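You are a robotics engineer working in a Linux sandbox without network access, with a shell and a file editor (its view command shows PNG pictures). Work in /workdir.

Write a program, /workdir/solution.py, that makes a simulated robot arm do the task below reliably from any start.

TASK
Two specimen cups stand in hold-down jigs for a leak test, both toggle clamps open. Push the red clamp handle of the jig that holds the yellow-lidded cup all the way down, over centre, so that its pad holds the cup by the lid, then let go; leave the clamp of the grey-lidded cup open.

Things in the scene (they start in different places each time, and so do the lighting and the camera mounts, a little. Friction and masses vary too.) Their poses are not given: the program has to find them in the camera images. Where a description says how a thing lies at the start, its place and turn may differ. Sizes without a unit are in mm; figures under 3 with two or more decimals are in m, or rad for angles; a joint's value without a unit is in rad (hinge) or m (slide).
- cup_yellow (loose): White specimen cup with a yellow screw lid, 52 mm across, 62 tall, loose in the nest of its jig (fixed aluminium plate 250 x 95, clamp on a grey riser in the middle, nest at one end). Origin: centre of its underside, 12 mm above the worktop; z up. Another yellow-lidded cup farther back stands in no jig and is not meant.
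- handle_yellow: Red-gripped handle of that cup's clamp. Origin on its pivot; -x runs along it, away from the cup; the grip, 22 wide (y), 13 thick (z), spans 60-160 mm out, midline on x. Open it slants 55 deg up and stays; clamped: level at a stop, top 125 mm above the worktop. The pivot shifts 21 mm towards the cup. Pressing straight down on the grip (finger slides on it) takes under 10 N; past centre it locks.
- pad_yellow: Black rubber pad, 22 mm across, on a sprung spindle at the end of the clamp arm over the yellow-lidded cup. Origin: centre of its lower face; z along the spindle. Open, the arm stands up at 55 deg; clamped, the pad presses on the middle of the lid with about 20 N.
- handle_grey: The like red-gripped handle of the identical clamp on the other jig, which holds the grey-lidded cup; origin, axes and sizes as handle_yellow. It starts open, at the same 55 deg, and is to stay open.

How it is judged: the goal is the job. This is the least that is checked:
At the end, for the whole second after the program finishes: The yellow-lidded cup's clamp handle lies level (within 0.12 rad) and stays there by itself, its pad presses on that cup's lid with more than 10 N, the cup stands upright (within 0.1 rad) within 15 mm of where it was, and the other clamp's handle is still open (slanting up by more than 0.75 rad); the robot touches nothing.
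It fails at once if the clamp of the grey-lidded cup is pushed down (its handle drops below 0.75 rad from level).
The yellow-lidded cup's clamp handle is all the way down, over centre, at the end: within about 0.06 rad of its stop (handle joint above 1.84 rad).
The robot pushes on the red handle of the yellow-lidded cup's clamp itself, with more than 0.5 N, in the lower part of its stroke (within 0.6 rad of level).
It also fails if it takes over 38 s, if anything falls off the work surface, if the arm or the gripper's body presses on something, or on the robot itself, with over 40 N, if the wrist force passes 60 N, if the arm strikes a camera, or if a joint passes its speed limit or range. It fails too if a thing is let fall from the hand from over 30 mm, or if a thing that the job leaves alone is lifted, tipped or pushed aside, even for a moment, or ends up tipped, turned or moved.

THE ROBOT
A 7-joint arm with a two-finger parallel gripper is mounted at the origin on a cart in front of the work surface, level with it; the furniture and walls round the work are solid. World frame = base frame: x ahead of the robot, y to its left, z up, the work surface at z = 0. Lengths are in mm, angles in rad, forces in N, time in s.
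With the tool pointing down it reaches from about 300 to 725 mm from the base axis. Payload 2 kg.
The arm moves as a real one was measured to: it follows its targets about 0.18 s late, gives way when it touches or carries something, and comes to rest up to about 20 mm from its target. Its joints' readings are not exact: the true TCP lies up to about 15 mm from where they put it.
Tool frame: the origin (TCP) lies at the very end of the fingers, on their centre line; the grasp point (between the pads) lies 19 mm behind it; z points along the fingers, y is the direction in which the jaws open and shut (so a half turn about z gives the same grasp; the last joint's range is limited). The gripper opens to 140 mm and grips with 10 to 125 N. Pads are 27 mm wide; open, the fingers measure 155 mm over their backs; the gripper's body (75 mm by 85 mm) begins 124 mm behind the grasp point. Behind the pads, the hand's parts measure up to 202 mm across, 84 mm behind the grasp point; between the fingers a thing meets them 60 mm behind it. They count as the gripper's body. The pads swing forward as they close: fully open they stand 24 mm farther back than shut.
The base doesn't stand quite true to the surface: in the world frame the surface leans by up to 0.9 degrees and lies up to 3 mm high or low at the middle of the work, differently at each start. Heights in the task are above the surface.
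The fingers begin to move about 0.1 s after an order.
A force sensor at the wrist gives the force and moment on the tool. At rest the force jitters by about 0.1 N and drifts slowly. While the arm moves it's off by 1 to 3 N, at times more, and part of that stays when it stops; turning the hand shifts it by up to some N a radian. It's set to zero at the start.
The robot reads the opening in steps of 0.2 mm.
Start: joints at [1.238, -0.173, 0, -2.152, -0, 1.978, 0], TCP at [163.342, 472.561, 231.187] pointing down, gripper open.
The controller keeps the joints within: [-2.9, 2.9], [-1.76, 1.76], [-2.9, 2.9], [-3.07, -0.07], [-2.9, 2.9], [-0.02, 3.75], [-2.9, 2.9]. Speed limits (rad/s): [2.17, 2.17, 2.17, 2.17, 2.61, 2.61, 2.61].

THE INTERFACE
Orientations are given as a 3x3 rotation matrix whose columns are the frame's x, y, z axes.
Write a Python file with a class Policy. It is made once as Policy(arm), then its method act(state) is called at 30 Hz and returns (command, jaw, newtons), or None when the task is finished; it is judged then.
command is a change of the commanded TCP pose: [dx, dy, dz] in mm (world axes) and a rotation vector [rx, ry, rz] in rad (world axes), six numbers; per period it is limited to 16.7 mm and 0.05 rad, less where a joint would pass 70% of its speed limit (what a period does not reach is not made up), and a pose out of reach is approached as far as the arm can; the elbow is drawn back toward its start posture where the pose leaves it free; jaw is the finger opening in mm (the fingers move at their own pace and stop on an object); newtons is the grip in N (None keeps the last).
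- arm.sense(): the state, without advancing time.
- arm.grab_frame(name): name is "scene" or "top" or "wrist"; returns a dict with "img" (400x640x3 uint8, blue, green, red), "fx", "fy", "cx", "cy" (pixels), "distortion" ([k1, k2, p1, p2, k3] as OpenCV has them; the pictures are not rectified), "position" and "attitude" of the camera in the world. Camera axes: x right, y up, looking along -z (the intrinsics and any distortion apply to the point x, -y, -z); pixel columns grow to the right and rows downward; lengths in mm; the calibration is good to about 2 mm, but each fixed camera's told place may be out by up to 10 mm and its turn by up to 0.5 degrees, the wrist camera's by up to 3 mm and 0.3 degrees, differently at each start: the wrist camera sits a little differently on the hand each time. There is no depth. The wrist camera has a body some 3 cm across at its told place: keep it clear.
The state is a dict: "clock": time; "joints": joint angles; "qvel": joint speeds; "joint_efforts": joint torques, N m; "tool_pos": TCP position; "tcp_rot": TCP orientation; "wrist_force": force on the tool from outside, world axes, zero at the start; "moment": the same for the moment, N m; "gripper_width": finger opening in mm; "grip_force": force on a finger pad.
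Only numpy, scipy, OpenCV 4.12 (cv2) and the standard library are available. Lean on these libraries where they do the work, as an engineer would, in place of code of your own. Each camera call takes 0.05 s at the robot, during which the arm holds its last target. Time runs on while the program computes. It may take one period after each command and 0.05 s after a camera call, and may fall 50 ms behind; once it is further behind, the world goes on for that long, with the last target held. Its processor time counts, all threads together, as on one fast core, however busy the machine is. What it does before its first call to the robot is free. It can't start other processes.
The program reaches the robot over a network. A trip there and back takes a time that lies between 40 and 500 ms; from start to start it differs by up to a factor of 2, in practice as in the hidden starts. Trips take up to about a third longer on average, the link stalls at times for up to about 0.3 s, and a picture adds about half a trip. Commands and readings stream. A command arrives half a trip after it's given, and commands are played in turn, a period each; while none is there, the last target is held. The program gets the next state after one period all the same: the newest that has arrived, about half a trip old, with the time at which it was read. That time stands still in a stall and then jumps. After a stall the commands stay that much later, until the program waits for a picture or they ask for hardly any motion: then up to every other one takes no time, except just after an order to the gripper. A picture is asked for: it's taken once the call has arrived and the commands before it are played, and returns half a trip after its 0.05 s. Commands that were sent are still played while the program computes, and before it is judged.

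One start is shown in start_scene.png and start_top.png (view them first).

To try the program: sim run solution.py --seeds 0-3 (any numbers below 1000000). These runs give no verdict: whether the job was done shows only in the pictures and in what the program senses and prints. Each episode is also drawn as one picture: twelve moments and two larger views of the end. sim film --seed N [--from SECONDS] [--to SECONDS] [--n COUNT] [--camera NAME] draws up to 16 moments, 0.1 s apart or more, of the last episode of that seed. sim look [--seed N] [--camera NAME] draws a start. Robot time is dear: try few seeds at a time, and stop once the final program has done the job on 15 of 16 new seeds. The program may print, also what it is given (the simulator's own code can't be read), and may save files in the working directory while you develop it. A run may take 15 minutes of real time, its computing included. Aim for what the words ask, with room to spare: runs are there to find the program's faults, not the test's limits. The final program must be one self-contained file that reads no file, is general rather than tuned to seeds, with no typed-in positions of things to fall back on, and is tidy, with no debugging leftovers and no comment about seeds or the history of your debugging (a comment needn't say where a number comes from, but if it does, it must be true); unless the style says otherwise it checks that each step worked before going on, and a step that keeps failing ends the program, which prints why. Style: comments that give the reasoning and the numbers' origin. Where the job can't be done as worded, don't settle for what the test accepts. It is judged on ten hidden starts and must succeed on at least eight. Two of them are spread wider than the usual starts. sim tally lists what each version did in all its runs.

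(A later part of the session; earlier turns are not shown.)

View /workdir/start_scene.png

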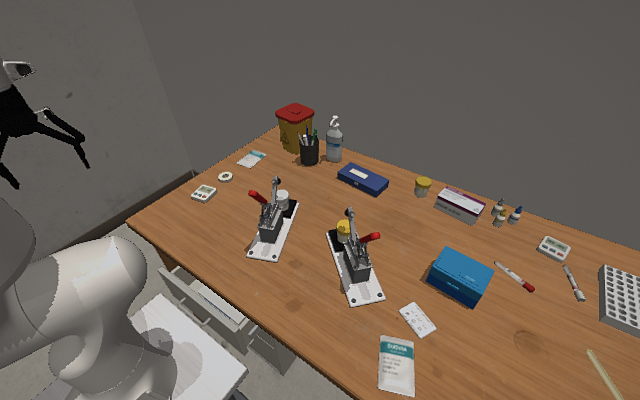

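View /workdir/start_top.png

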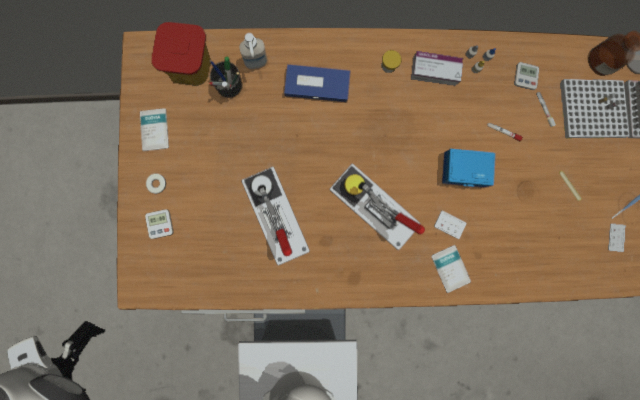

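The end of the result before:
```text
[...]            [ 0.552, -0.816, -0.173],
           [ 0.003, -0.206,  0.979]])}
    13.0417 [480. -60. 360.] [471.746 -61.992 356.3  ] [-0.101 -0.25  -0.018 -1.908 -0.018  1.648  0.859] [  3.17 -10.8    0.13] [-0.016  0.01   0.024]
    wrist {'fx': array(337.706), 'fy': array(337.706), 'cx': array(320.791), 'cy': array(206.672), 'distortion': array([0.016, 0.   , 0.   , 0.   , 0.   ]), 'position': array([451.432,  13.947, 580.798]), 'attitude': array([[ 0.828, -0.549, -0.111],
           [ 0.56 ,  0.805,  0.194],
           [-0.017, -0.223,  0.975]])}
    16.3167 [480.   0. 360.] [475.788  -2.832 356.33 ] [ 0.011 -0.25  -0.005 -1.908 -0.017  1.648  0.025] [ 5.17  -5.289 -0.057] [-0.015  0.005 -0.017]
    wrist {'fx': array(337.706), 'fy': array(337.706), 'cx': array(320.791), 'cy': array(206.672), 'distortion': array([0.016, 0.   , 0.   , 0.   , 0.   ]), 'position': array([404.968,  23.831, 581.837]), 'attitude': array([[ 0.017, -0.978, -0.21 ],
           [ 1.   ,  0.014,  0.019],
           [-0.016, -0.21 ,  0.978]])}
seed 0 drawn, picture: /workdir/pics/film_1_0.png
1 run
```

```bash
cd /workdir; python3 -c "
import cv2,numpy as np,pickle
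np.set_printoptions(precision=3,suppress=True,linewidth=150)
log,fr=pickle.load(open('data/survey.pkl','rb'))
I=[f['img'] for n,f,s in fr[3:]]+[fr[0][1]['img']]
cv2.imwrite('m.png',np.vstack([np.hstack(I[2*k:2*k+2]) for k in range(3)]))
for n,f,s in fr:
  if n=='wrist': print(s['tcp_rot'].T@(f['position']-s['tool_pos']), (s['tcp_rot'].T@f['attitude']).ravel())
for st,p in log[::8]: print(round(st['clock'],2),p,st['tool_pos'],st['wrist_force'],st['gripper_width'])
"
```

View /workdir/m.png

```text
[ -73.656  -21.955 -225.103] [ 0.    -0.975 -0.221 -1.    -0.    -0.     0.     0.221 -0.975]
[ -73.703  -21.529 -225.106] [-0.003 -0.975 -0.221 -1.     0.003  0.001 -0.     0.221 -0.975]
[ -73.653  -21.941 -225.09 ] [ 0.    -0.975 -0.221 -1.    -0.    -0.     0.     0.221 -0.975]
[ -73.659  -21.956 -225.105] [ 0.    -0.975 -0.221 -1.    -0.    -0.     0.     0.221 -0.975]
[ -73.656  -21.958 -225.105] [ 0.    -0.975 -0.221 -1.    -0.    -0.     0.     0.221 -0.975]
0.0 [163.267 471.93  228.934] [163.147 472.002 228.44 ] [0. 0. 0.] 140.049
0.99 [171.107 467.249 261.177] [163.148 472.002 228.44 ] [ 0.068  0.174 -0.144] 137.655
1.27 [185.237 458.814 319.286] [165.118 472.773 235.357] [-0.61   0.352 -1.7  ] 69.76800000000001
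1.53 [197.27  451.63  368.773] [176.041 466.871 286.273] [-0.724  0.954 -0.729] 3.078
1.79 [201.075 448.178 379.907] [189.284 457.515 346.082] [-0.851  0.166  0.451] 0.0
2.07 [213.391 427.293 378.836] [195.746 453.095 376.513] [ 0.087 -0.263  0.745] 0.0
2.33 [236.804 387.594 376.8  ] [204.512 445.925 376.425] [-0.134  1.525  0.164] 0.0
2.59 [267.962 334.76  374.09 ] [229.538 419.262 375.409] [-0.279  0.174  0.067] 0.0
2.86 [303.517 274.471 370.999] [260.792 369.463 375.496] [ 1.631 -1.007  0.37 ] 0.0
3.12 [340.119 212.408 367.816] [295.192 310.837 373.437] [ 3.226 -0.736 -0.556] 0.0
3.39 [374.417 154.249 364.833] [332.906 244.076 369.52 ] [ 2.667 -2.591  0.499] 0.0
3.67 [403.063 105.675 362.342] [367.037 179.164 365.787] [ 4.333 -3.173 -0.693] 0.0
3.93 [422.708  72.365 360.634] [390.313 123.972 363.574] [ 4.166 -3.67  -1.064] 0.0
4.2 [430.  60. 360.] [408.31   84.883 359.001] [ 5.858 -6.     0.589] 0.0
4.47 [430.  60. 360.] [420.243  63.093 355.455] [ 5.361 -4.866 -0.82 ] 0.0
4.72 [430.  60. 360.] [423.03   58.402 355.52 ] [ 5.213 -5.046 -0.102] 0.0
4.98 [430.  60. 360.] [423.088  57.356 356.329] [ 5.218 -5.021 -0.141] 0.0
5.79 [430.  60. 360.] [422.936  57.436 356.41 ] [ 5.152 -5.372  0.013] 0.0
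6.07 [430.  60. 360.] [422.916  57.488 356.433] [ 5.118 -5.189 -0.024] 0.0
6.33 [430.  60. 360.] [422.755  58.094 356.62 ] [ 4.673 -5.234  0.354] 0.0
6.6 [430.  60. 360.] [422.814  57.886 356.534] [ 4.621 -4.672 -0.234] 0.0
6.86 [430.  60. 360.] [422.815  57.856 356.519] [ 4.899 -3.598  0.569] 0.0
7.12 [430.  60. 360.] [422.818  57.857 356.519] [ 3.496 -1.986  0.712] 0.0
7.4 [430.  60. 360.] [422.817  57.855 356.519] [ 2.847 -1.093  0.764] 0.0
7.66 [430.  60. 360.] [422.815  57.856 356.515] [ 1.909 -0.949 -0.092] 0.0
7.92 [430.  60. 360.] [422.803  57.932 356.494] [1.562 0.142 0.577] 0.0
8.2 [430.  60. 360.] [422.593  58.517 356.472] [ 1.483 -0.341  0.042] 0.0
8.46 [430.  60. 360.] [422.442  58.505 356.512] [ 1.479 -0.346  0.143] 0.0
8.73 [430.  60. 360.] [422.313  58.48  356.496] [ 1.586 -0.403  0.166] 0.0
9.27 [431.115  57.324 360.   ] [422.223  58.378 356.46 ] [ 1.613 -0.422  0.187] 0.0
9.53 [434.179  49.971 360.   ] [422.616  56.926 356.367] [ 1.698 -0.221 -0.198] 0.0
9.81 [438.77   38.951 360.   ] [424.501  50.388 355.938] [ 1.658 -0.708  0.007] 0.0
10.07 [444.468  25.277 360.   ] [427.793  42.301 356.035] [ 2.663 -0.207 -0.659] 0.0
10.33 [450.85    9.959 360.   ] [432.802  29.913 356.048] [ 4.054 -2.245 -0.61 ] 0.0
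10.6 [457.496  -5.991 360.   ] [438.7    15.459 356.065] [ 4.973 -3.735  0.137] 0.0
10.88 [463.984 -21.562 360.   ] [445.264  -0.625 356.104] [ 4.658 -5.588 -0.017] 0.0
11.13 [469.892 -35.742 360.   ] [451.491 -15.894 356.112] [ 4.758 -6.985  0.3  ] 0.0
11.41 [474.8  -47.52 360.  ] [457.763 -31.255 356.112] [ 5.465 -9.363 -1.219] 0.0
11.68 [478.285 -55.885 360.   ] [463.118 -44.24  356.103] [  4.277 -10.196   0.671] 0.0
11.94 [479.927 -59.825 360.   ] [467.481 -54.356 356.089] [  4.639 -10.626  -0.204] 0.0
12.21 [480. -60. 360.] [470.439 -60.595 356.082] [  3.348 -11.351   0.242] 0.0
12.47 [480. -60. 360.] [471.584 -62.207 356.136] [  2.997 -10.59    0.072] 0.0
12.74 [480. -60. 360.] [471.747 -61.976 356.298] [  3.183 -10.869   0.076] 0.0
13.01 [480. -60. 360.] [471.749 -61.99  356.304] [  3.282 -10.913   0.066] 0.0
13.55 [480.    -57.084 360.   ] [471.746 -61.997 356.303] [  3.195 -10.86    0.   ] 0.0
13.82 [480.    -49.476 360.   ] [471.913 -60.726 356.31 ] [  2.988 -11.369  -0.049] 0.0
14.09 [480.   -38.88 360.  ] [472.54  -55.599 356.331] [  2.805 -10.415   0.709] 0.0
14.36 [480.    -27.004 360.   ] [473.515 -46.532 356.328] [  4.086 -10.174  -0.055] 0.0
14.62 [480.    -15.556 360.   ] [474.521 -34.832 356.332] [ 4.557 -9.206 -0.046] 0.0
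14.89 [480.    -6.24 360.  ] [475.266 -22.456 356.332] [ 4.67  -8.262 -0.637] 0.0
15.15 [480.     -0.764 360.   ] [475.639 -12.307 356.329] [ 4.451 -5.755 -0.059] 0.0
15.42 [480.   0. 360.] [475.77   -5.103 356.33 ] [ 4.985 -5.984  0.586] 0.0
15.68 [480.   0. 360.] [475.787  -2.83  356.332] [ 5.573 -5.412 -0.137] 0.0
15.95 [480.   0. 360.] [475.788  -2.828 356.33 ] [ 5.304 -5.32  -0.01 ] 0.0
16.23 [480.   0. 360.] [475.788  -2.831 356.333] [ 5.301 -5.333 -0.14 ] 0.0
```

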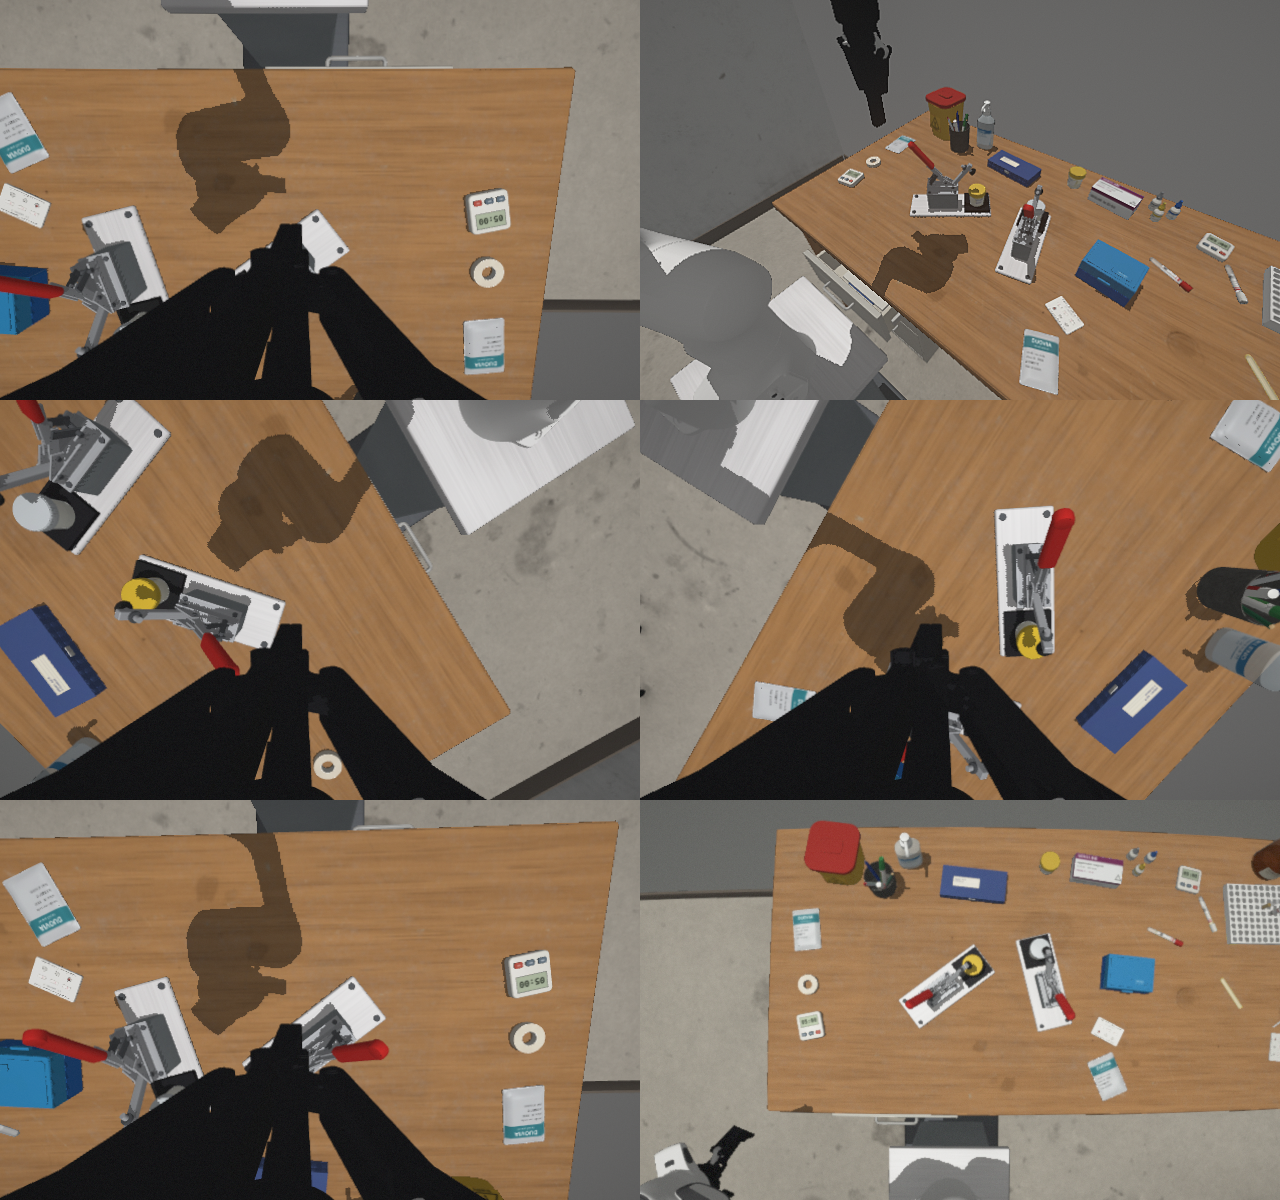

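```bash
cd /workdir; python3 -c "
import cv2,numpy as np,pickle
log,fr=pickle.load(open('data/survey.pkl','rb'))
z=lambda i,x,y,w,h,k:cv2.resize(fr[i][1]['img'][y:y+h,x:x+w],None,fx=k,fy=k,interpolation=cv2.INTER_CUBIC)
a=z(1,255,125,120,100,6); b=z(6,320,95,144,180,5)[:900]; c=z(0,245,130,120,100,6); d=z(7,0,160,240,180,3)
cv2.imwrite('m.png',np.hstack([np.vstack([a,c]),np.vstack([b,d[120:420]])]))
"
```

View /workdir/m.png

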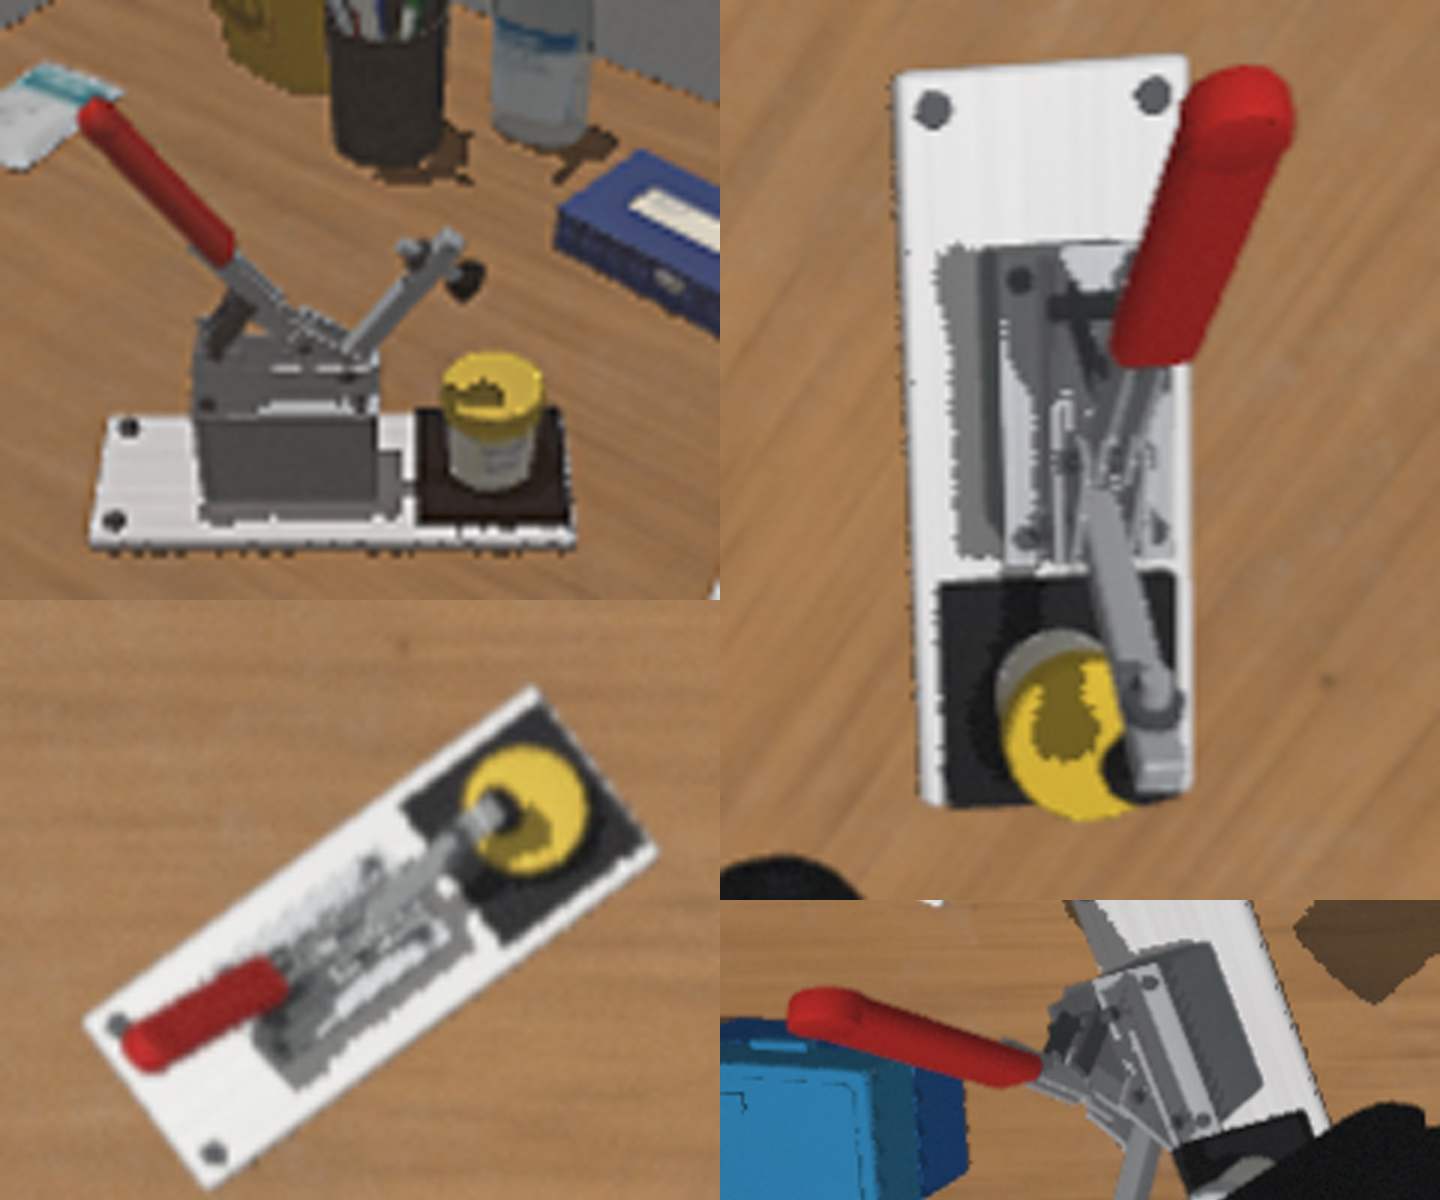

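```bash
cd /workdir; cat > fit0.py <<'E'
import cv2,numpy as np,pickle
from scipy.optimize import least_squares
np.set_printoptions(precision=2,suppress=True,linewidth=150)
log,fr=pickle.load(open('data/survey.pkl','rb'))
A=np.linspace(0,2*np.pi,24,endpoint=False); D=np.c_[np.cos(A),np.sin(A)]
def proj(f,P):
    q=(P-f['position'])@f['attitude']*[1,-1,-1]
    K=np.array([[f['fx'],0,f['cx']],[0,f['fy'],f['cy']],[0,0,1]])
    return cv2.projectPoints(q,np.zeros(3),np.zeros(3),K,np.array(f['distortion'],float))[0][:,0]
def masks(f):
    h=cv2.cvtColor(f['img'],cv2.COLOR_BGR2HSV).astype(int);H,S,V=h[...,0],h[...,1],h[...,2]
    return ((H<=5)|(H>=172))&(S>140)&(V>40),(H>=20)&(H<=36)&(S>130)&(V>50)
def blob(m,uv):
    n,l,st,c=cv2.connectedComponentsWithStats(m.astype(np.uint8))
    d=np.linalg.norm(c-uv,axis=1)+1e3*(st[:,4]<20); i=1+np.argmin(d[1:]); y,x=np.nonzero(l==i); return np.c_[x,y]
def grip(tilt):
    p=[]
    for s,w in [(60,1),(150,1),(155,.87),(158,.6),(160,.1)]:
        for a in A: p.append([s,w*(4.5*np.sign(np.cos(a))+6.5*np.cos(a)),6.5*np.sin(a)*(.5+.5*w)])
    p=np.array(p);c,s=np.cos(tilt),np.sin(tilt)
    return np.c_[-p[:,0]*c+p[:,2]*s,p[:,1],p[:,0]*s+p[:,2]*c]
lid=np.vstack([np.c_[26*D,np.full(24,z)] for z in (62,74)])
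def W(P,x):
    c,s=np.cos(x[2]),np.sin(x[2]);return P@np.array([[c,s,0],[-s,c,0],[0,0,1]])+[x[0],x[1],0]
obs=[]
for i,r,y in [(0,(278,201),(333,165)),(1,(272,155),(337,191)),(5,None,(142,194)),(6,(416,140),(390,243)),(7,(362,250),None)]:
    f=fr[i][1];R,Y=masks(f)
    if r and i!=7: obs.append((i,'g',blob(R,r)))
    if y: obs.append((i,'l',blob(Y,y)))
def res(x,sel):
    out=[]
    for i,k,b in obs:
        if i not in sel: continue
        P=grip(np.radians(55))+[-x[3],0,x[4]] if k=='g' else lid
        out.append((proj(fr[i][1],W(P,x))@D.T).max(0)-(b@D.T).max(0)-.3)
    return np.concatenate(out)
for sel in [(0,1),(6,),(5,6),(0,1,5,6)]:
    r=least_squares(res,[560,20,-.9,100,115],args=(sel,),loss='soft_l1');print(sel,r.x,np.degrees(r.x[2]),r.fun.std())
    if sel==(6,):print(r.fun.reshape(-1,24))
for i in (0,1,6):
  im=fr[i][1]['img'];R,Y=masks(fr[i][1]);o=im//2;o[R]=(0,0,255);o[Y]=(0,255,255);cv2.imwrite(f'/tmp/k{i}.png',o)
cv2.imwrite('m.png',np.vstack([cv2.imread(f'/tmp/k{i}.png') for i in (0,1,6)]))
E
python3 fit0.py
```

View /workdir/m.png

```text
(0, 1) [632.01 -56.92  -0.93  93.83 112.21] -53.23221336025302 0.6803418428884894
(6,) [635.45 -72.64  -0.93 100.19 113.41] -52.999946665093 1.6987880152072243
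[[ 0.24 -0.3  -0.57 -0.64 -0.38  0.02  0.43  0.1   0.07  0.44  0.39  0.61  1.07  0.62 -0.44 -0.67 -0.34  0.13 -0.02  0.04  0.14  0.42  0.36  0.63]
 [ 6.75  3.54  1.12 -0.29 -0.53 -0.45  0.59  0.43  0.47  0.46  0.48  0.48  0.99  0.59  0.89  0.6   0.05 -0.24 -0.62 -0.39  0.33  1.89  4.69  8.07]]
(5, 6) [638.94 -69.75  -0.9  100.07 113.94] -51.42682247564002 2.7358307058591174
(0, 1, 5, 6) [637.59 -66.38  -0.89  97.79 116.86] -51.00427345870431 2.9083601390521014
```

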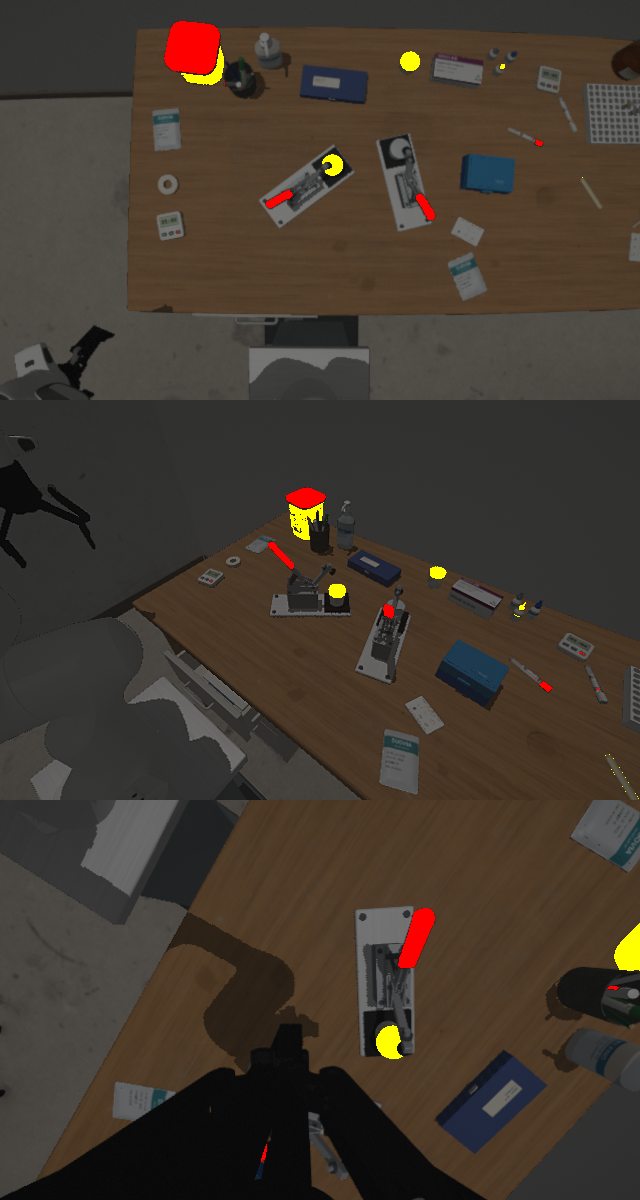

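```bash
cd /workdir; cat > solution.py <<'E'
"""Close the toggle clamp of the jig that holds the yellow-lidded cup."""
import itertools

import cv2
import numpy as np
from scipy.optimize import least_squares
from scipy.spatial.transform import Rotation

DT = 1 / 30
LID_RADIUS, LID_TOP, LID_BOTTOM = 26.0, 74.0, 62.0
OPEN_TILT = np.radians(55)
GRIP_START, GRIP_END, GRIP_WIDTH, GRIP_THICK = 60.0, 160.0, 22.0, 13.0
LEVEL_TOP = 125.0
PIVOT_OPEN = np.array([-98.0, 0.0, 114.0])
PIVOT_SHUT = np.array([PIVOT_OPEN[0] + 21, 0.0, LEVEL_TOP - GRIP_THICK / 2])

PAD_HALF_WIDTH = 13.5
PRESS_RADIUS = 128.0
SIDE_VIEW = np.array([-115.0, 80.0, 310.0])
OVER_VIEW = np.array([-150.0, 0.0, 300.0])
JAW_OPEN, JAW_SHUT, GRIP_FORCE = 140.0, 0.0, 60.0
SEAT_FORCE = 16.0
OVERTRAVEL = 35.0
LEVEL_TOLERANCE = 0.06
LAST_PRESS_START = 26.0

ANGLES = np.linspace(0, 2 * np.pi, 24, endpoint=False)
CIRCLE = np.c_[np.cos(ANGLES), np.sin(ANGLES)]


class StepFailed(Exception):
    """A step did not work; the message says why."""


def to_world(jig, points):
    return Rotation.from_euler("z", jig[3]).apply(points) + jig[:3]


def to_jig(jig, points):
    return Rotation.from_euler("z", -jig[3]).apply(points - jig[:3])


def on_handle(points, tilt):
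    pivot = PIVOT_SHUT + (PIVOT_OPEN - PIVOT_SHUT) * tilt / OPEN_TILT
    return Rotation.from_euler("y", tilt).apply(points) + pivot


def grip_points():
    flat = (GRIP_WIDTH - GRIP_THICK) / 2
    ring = CIRCLE * GRIP_THICK / 2 + np.sign(CIRCLE) * [flat, 0]
    sections = [(GRIP_START, 1, 1), (GRIP_END - 10, 1, 1), (GRIP_END - 5, 0.87, 0.93),
                (GRIP_END - 2, 0.6, 0.8), (GRIP_END, 0.1, 0.55)]
    return np.vstack([np.c_[np.full(len(ring), -out), ring * [wide, thick]]
                      for out, wide, thick in sections])


GRIP = grip_points()
LID = np.vstack([np.c_[LID_RADIUS * CIRCLE, np.full(len(CIRCLE), z)] for z in (LID_BOTTOM, LID_TOP)])
STROKE = np.array([on_handle([-PRESS_RADIUS, 0, GRIP_THICK / 2], tilt) + [PAD_HALF_WIDTH, 0, 0]
                   for tilt in np.linspace(0, OPEN_TILT, 20)])


def stroke_point(height):
    return np.array([np.interp(height, STROKE[:, 2], STROKE[:, 0]), 0.0, height])


class View:
    def __init__(self, frame):
        self.position = np.asarray(frame["position"], float)
        self.axes = np.asarray(frame["attitude"], float) * [1, -1, -1]
        self.matrix = np.array([[frame["fx"], 0, frame["cx"]], [0, frame["fy"], frame["cy"]], [0, 0, 1.0]])
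        self.distortion = np.asarray(frame["distortion"], float)
        hue, sat, val = cv2.split(cv2.cvtColor(frame["img"], cv2.COLOR_BGR2HSV))
        self.reds = self.blobs(((hue <= 5) | (hue >= 172)) & (sat > 140) & (val > 30))
        self.yellows = self.blobs((hue >= 21) & (hue <= 36) & (sat > 130) & (val > 50))

    def blobs(self, mask):
        count, labels, stats, _ = cv2.connectedComponentsWithStats(mask.astype(np.uint8))
        found = []
        for i in range(1, count):
            if stats[i, cv2.CC_STAT_AREA] >= 20:
                hull = cv2.convexHull(cv2.findNonZero((labels == i).astype(np.uint8)))
                found.append(cv2.undistortPoints(hull.astype(float), self.matrix, self.distortion,
                                                 P=self.matrix)[:, 0])
        return found

    def project(self, points):
        rays = (points - self.position) @ self.axes @ self.matrix.T
        return rays[:, :2] / rays[:, 2:]

    def locate(self, blob, height):
        centre = (blob.min(0) + blob.max(0)) / 2
        ray = self.axes @ np.linalg.solve(self.matrix, [*centre, 1])
        return self.position + ray * (height - self.position[2]) / ray[2]

    def misfit(self, points, blob):
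        return (self.project(points) @ CIRCLE.T).max(0) - (blob @ CIRCLE.T).max(0) - 0.3

    def lids(self):
        centres = np.array([self.locate(blob, LID_TOP) for blob in self.yellows])
        return [np.vstack([blob for blob, other in zip(self.yellows, centres)
                           if np.linalg.norm(other - centre) < 2 * LID_RADIUS]) for centre in centres]


def misfits(sightings, jig, tilt):
    grip_world, lid_world = to_world(jig, on_handle(GRIP, tilt)), to_world(jig, LID)
    return np.concatenate([np.r_[view.misfit(grip_world, grip), 0.5 * view.misfit(lid_world, lid)]
                           for view, grip, lid in sightings])


def fit_jig(sightings, guess, tilt):
    fit = least_squares(lambda jig: np.r_[misfits(sightings, jig, tilt), jig[2] / 8], guess,
                        x_scale=[1, 1, 1, 0.01], loss="soft_l1", max_nfev=25)
    return fit.x, np.abs(fit.fun).mean()


def find_jig(view, near=None):
    middle = on_handle(GRIP, OPEN_TILT).mean(0)
    best = None
    for grip, lid in itertools.product(view.reds, view.lids()):
        cup = view.locate(lid, LID_TOP)[:2]
        axis = cup - view.locate(grip, middle[2])[:2]
        if abs(np.linalg.norm(axis) + middle[0]) > 45:
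            continue
        if near is not None and np.linalg.norm(cup - near[:2]) > 60:
            continue
        sighting = (view, grip, lid)
        jig, error = fit_jig([sighting], [*cup, 0, np.arctan2(axis[1], axis[0])], OPEN_TILT)
        if error < 2 and (best is None or error < best[0]):
            best = (error, jig, sighting)
    if best: print("fit", best[0], best[1])
    return best and best[1:]


def measure_tilt(view, jig):
    best = None
    for grip, tilt in itertools.product(view.reds, (0.0, OPEN_TILT / 2, OPEN_TILT)):
        def residual(x):
            return view.misfit(to_world(jig, on_handle(GRIP, x[0])), grip)
        if np.abs(residual([tilt])).mean() < 40:
            fit = least_squares(residual, [tilt], loss="soft_l1")
            error = np.abs(fit.fun).mean()
            if error < 4 and (best is None or error < best[0]):
                best = (error, fit.x[0])
    print("tilt", best)
    return best and best[1]


class Policy:
    def __init__(self, arm):
        self.arm = arm
        self.state = self.target = self.yaw = None
        self.jaw = JAW_OPEN
        self.steps = self.run()

    def act(self, state):
        self.state = state
        return next(self.steps, None)

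    def command(self, target, yaw=None):
        turn = 0.0 if yaw is None else yaw - self.yaw
        change = [*(target - self.target), 0.0, 0.0, turn]
        self.target, self.yaw = np.array(target), self.yaw + turn
        return change, self.jaw, GRIP_FORCE

    def hold(self, seconds):
        for _ in range(round(seconds / DT)):
            yield self.command(self.target)

    def move(self, goal, seconds):
        start = self.target
        for t in np.linspace(0, 1, round(seconds / DT) + 1)[1:]:
            yield self.command(start + (goal - start) * t * t * (3 - 2 * t))

    def swing(self, goal, yaw):
        def polar(point, heading):
            return np.array([np.hypot(*point[:2]), np.arctan2(point[1], point[0]), point[2], heading])
        start, end = polar(self.target, self.yaw), polar(goal, yaw)
        span = end - start
        seconds = max(1.5, 1.4 * abs(span[1]), 1.2 * abs(span[3] - span[1]), 1.2 * abs(span[3]))
        for t in np.linspace(0, 1, round(seconds / DT) + 1)[1:]:
            radius, azimuth, _, heading = start + span * t * t * (3 - 2 * t)
            rise = min(1.0, 2.5 * t)
            height = start[2] + span[2] * rise * rise * (3 - 2 * rise)
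            yield self.command(np.array([radius * np.cos(azimuth), radius * np.sin(azimuth), height]), heading)

    def look(self, camera, interpret, what):
        for _ in range(3):
            if camera == "wrist":
                yield from self.hold(0.35)
            result = interpret(View(self.arm.grab_frame(camera)))
            yield self.command(self.target)
            if result is not None:
                return result
        raise StepFailed(f"the {camera} camera does not show {what}")

    def press(self, jig):
        self.jaw = JAW_SHUT
        height = STROKE[-1, 2] + 45
        trim = to_jig(jig, self.target) - to_jig(jig, self.state["tool_pos"])
        yield from self.move(to_world(jig, stroke_point(height) + trim), 0.6)
        yield from self.hold(0.3)
        tare = self.state["wrist_force"].copy()
        while True:
            tip = to_jig(jig, self.state["tool_pos"])
            push = self.state["wrist_force"] - tare
            if np.linalg.norm(push) > SEAT_FORCE or height < LEVEL_TOP - OVERTRAVEL:
                break
            height -= DT * np.interp(height, [LEVEL_TOP, LEVEL_TOP + 25], [10, 45])
            trim[1] = np.clip(trim[1] - 0.6 * DT * tip[1], -25, 25)
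            yield self.command(to_world(jig, stroke_point(height) + trim))
        print(f"{self.state['clock']:.1f} s: push ended with {push.round(1)} N at {tip.round(1)} {height}")
        yield from self.move(self.target + [0, 0, 50], 0.5)

    def job(self):
        jig, _ = yield from self.look("top", find_jig, "an open clamp at a yellow-lidded cup")
        yield from self.swing(to_world(jig, SIDE_VIEW), jig[3])
        jig, side = yield from self.look("wrist", lambda view: find_jig(view, jig), "the jig from the side")
        yield from self.move(to_world(jig, OVER_VIEW), 0.9)
        jig, over = yield from self.look("wrist", lambda view: find_jig(view, jig), "the jig from above")
        jig, error = fit_jig([side, over], jig, OPEN_TILT)
        print("joint", jig, error)
        while self.state["clock"] < LAST_PRESS_START:
            yield from self.press(jig)
            yield from self.move(to_world(jig, stroke_point(OVER_VIEW[2])), 0.8)
            self.jaw = JAW_OPEN
            yield from self.move(to_world(jig, SIDE_VIEW), 0.9)
            tilt = yield from self.look("wrist", lambda view: measure_tilt(view, jig), "the handle")
            print(f"{self.state['clock']:.1f} s: let go, the handle stands {tilt:.3f} rad from level")
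            return

    def run(self):
        self.target = np.array(self.state["tool_pos"], float)
        self.yaw = np.arctan2(self.state["tcp_rot"][1][0], self.state["tcp_rot"][0][0])
        try:
            yield from self.job()
        except StepFailed as reason:
            print(f"Stopped: {reason}")
E
cat > tail.py <<'E'


import pickle
_P = Policy
class _Arm:
    def __init__(s, arm): s.arm = arm; s.fr = []
    def grab_frame(s, n):
        f = s.arm.grab_frame(n); s.fr.append((n, f)); return f
class Policy(_P):
    def __init__(s, arm):
        super().__init__(_Arm(arm)); s.log = []
    def act(s, st):
        c = super().act(st); s.log.append((st, s.target.copy()))
        if c is None:
            k = int(s.arm.fr[0][1]['position'][0] * 1000); print('log', k)
            pickle.dump((s.log, s.arm.fr), open(f'data/{k}.pkl', 'wb'))
        return c
E
for s in $(seq 6 21); do sim look --seed $s --camera top >/dev/null; done
cat > toptest.py <<'E'
import pickle,cv2,numpy as np,glob,time
np.set_printoptions(precision=2,suppress=True,linewidth=150)
import solution as S
log,fr=pickle.load(open('data/survey.pkl','rb'))
f=dict(fr[0][1]);T=[]
for i in list(range(1,7))+list(range(9,25)):
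    f['img']=cv2.imread(f'pics/look_{i}.png');t=time.time();v=S.View(f);r=S.find_jig(v)
    im=f['img'].copy()
    if r:
        p=r[2-1]; 
        for b in p[1:]: cv2.circle(im,tuple(int(a) for a in b.mean(0)),18,(0,255,0),1)
        print(i,round(time.time()-t,3),np.hypot(*S.to_world(r[0],S.STROKE[0])[:2]).round())
    else: print(i,'NONE')
    T.append(im[70:330,130:530])
cv2.imwrite('m.png',np.vstack([np.hstack(T[6+4*k:10+4*k]) for k in range(4)]))
E
python3 toptest.py
```

View /workdir/m.png

```text
fit 0.5575153710447858 [637.08 -58.42 -32.05  -0.93]
1 0.012 531.0
fit 0.27889889504849 [576.91 -37.01  -1.05   0.59]
2 0.01 442.0
fit 0.5020710747060191 [541.59 -13.31 -38.71  -0.73]
3 0.011 415.0
fit 0.53716481783787 [ 657.94 -193.2   -27.29    0.3 ]
4 0.009 537.0
fit 0.4814067281128495 [666.1   78.02 -32.73  -0.41]
5 0.012 515.0
fit 0.6215648680891437 [ 514.18 -236.6   -67.95   -0.42]
6 0.01 375.0
fit 0.5937100274788687 [622.89 163.92 -42.74   0.11]
9 0.008 455.0
fit 0.3405301268505676 [ 672.1  -129.15   -0.99    0.12]
10 0.01 505.0
fit 0.5737123856738423 [618.37 169.22 -50.9   -0.16]
11 0.011 473.0
fit 0.692081139415066 [ 731.08 -134.25  -70.61    0.48]
12 0.015 604.0
fit 0.6610800979478728 [695.63  80.32 -54.54  -0.25]
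13 0.009 526.0
fit 0.5513138783693136 [617.04 116.57 -42.48  -0.57]
14 0.015 507.0
fit 0.5766184897709997 [ 582.66 -175.03  -53.8     0.07]
15 0.01 434.0
fit 0.5823407380174962 [ 645.75 -218.72   -6.19   -0.09]
16 0.008 498.0
fit 0.47001429703086994 [ 622.13 -153.46  -23.73    0.64]
17 0.009 539.0
fit 0.42010613282789483 [723.21  37.76 -21.04  -0.79]
18 0.009 613.0
fit 0.6024425914897273 [ 650.28 -166.72  -54.59   -0.16]
19 0.009 481.0
fit 0.41694278646324434 [652.3   20.28  -7.01  -0.24]
20 0.007 471.0
fit 0.70051096159495 [ 643.89 -267.75  -53.97   -0.44]
21 0.009 506.0
fit 0.6449408543849606 [ 671.46 -178.22  -57.66   -0.02]
22 0.009 511.0
23 NONE
fit 0.565494756748927 [660.79 157.87 -55.53  -0.27]
24 0.009 520.0
```

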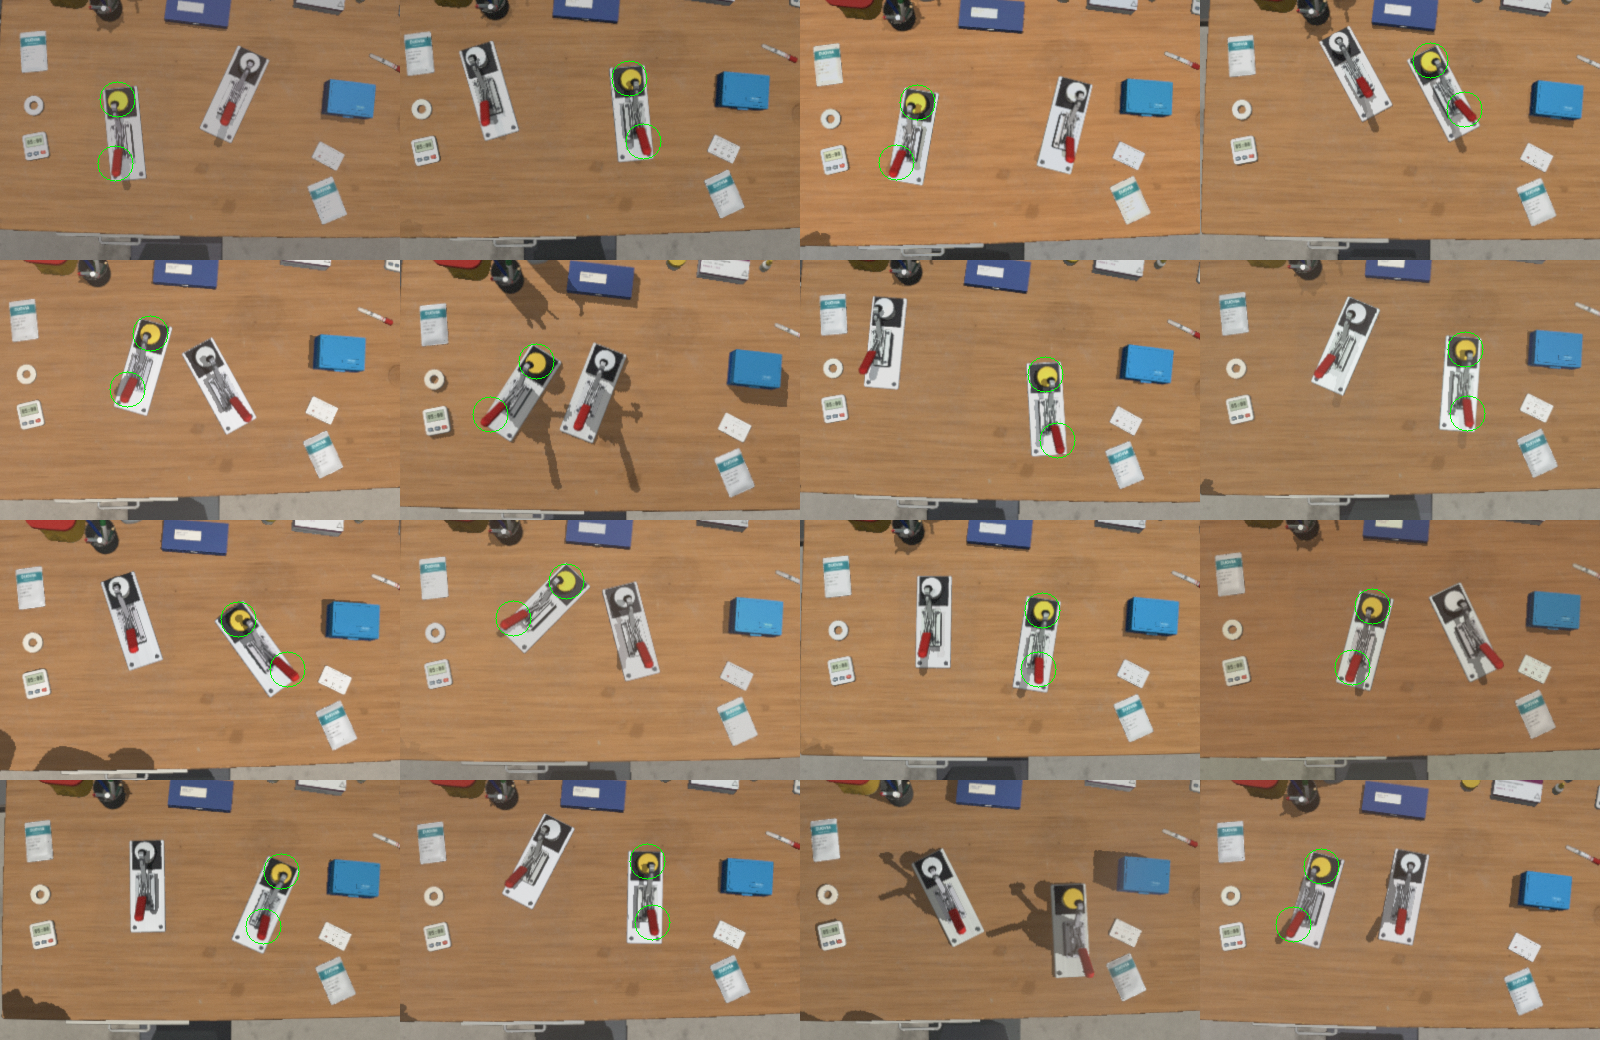

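```bash
cd /workdir; cat > col.py <<'E'
import cv2,numpy as np
for i in list(range(1,7))+list(range(9,25)):
    im=cv2.imread(f'pics/look_{i}.png')[110:290,200:450];h=cv2.cvtColor(im,cv2.COLOR_BGR2HSV).astype(int);H,S,V=h[...,0],h[...,1],h[...,2]
    Hs=(H+90)%180-90
    k=np.ones((3,3),np.uint8);er=lambda m:cv2.erode(m.astype(np.uint8),k)>0
    r=er((abs(Hs)<=5)&(S>70));y=er((H>=19)&(H<40)&(S>90));w=er((H>6)&(H<20)&(S>70))
    p=lambda a,m:np.percentile(a[m],[2,50,98]).astype(int)
    print(i,'red',p(Hs,r),p(S,r),'yel',p(H,y),p(S,y),'wood',p(H,w),p(S,w))
cv2.imwrite('m.png',np.hstack([cv2.resize(cv2.imread(f'pics/look_{i}.png')[100:290,250:450],None,fx=4,fy=4,interpolation=0) for i in (23,18)]))
E
python3 col.py
```

View /workdir/m.png

```text
1 red [0 1 2] [177 188 196] yel [23 24 24] [156 163 166] wood [14 15 16] [110 121 128]
2 red [0 1 2] [182 190 198] yel [22 23 24] [161 166 169] wood [14 15 15] [117 128 136]
3 red [0 1 2] [175 187 202] yel [23 24 25] [161 165 168] wood [14 15 15] [113 125 132]
4 red [0 1 2] [178 187 197] yel [23 24 26] [155 162 166] wood [14 15 15] [108 120 128]
5 red [0 1 2] [182 191 200] yel [23 29 31] [153 156 168] wood [14 15 16] [113 125 132]
6 red [0 1 2] [181 192 203] yel [22 30 31] [152 156 170] wood [14 14 15] [118 130 136]
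9 red [1 2 3] [156 167 177] yel [26 29 30] [145 151 154] wood [14 14 15] [109 120 127]
10 red [0 1 2] [175 190 202] yel [23 26 27] [156 162 170] wood [14 15 16] [112 124 132]
11 red [0 1 2] [179 193 204] yel [22 29 31] [154 158 171] wood [13 14 15] [123 133 140]
12 red [0 1 2] [180 190 200] yel [24 28 29] [154 158 165] wood [14 15 15] [114 125 133]
13 red [1 2 3] [156 162 174] yel [22 24 25] [153 159 162] wood [13 14 15] [111 122 130]
14 red [0 1 2] [178 188 198] yel [23 23 24] [161 166 169] wood [14 15 15] [110 123 130]
15 red [0 1 2] [179 189 198] yel [23 27 28] [155 159 167] wood [14 15 16] [110 122 130]
16 red [1 2 2] [155 167 177] yel [23 24 25] [143 157 160] wood [14 15 16] [106 118 124]
17 red [0 1 2] [176 188 198] yel [22 23 26] [157 163 169] wood [14 14 15] [113 125 131]
18 red [2 3 3] [160 169 179] yel [26 30 30] [145 149 153] wood [14 15 15] [112 123 130]
19 red [0 1 2] [178 190 198] yel [25 28 29] [154 158 164] wood [14 15 16] [113 125 132]
20 red [1 2 3] [164 174 181] yel [22 23 24] [156 162 166] wood [13 14 15] [120 129 136]
21 red [-1  1  2] [173 187 199] yel [23 23 24] [160 166 169] wood [14 15 15] [113 124 132]
22 red [0 2 3] [153 171 190] yel [22 23 24] [155 165 168] wood [14 14 15] [110 122 130]
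23 red [-1  1  5] [119 174 198] yel [23 23 23] [151 160 164] wood [14 15 16] [101 118 127]
24 red [1 2 3] [155 166 177] yel [23 24 25] [152 158 162] wood [14 15 15] [107 119 128]
```

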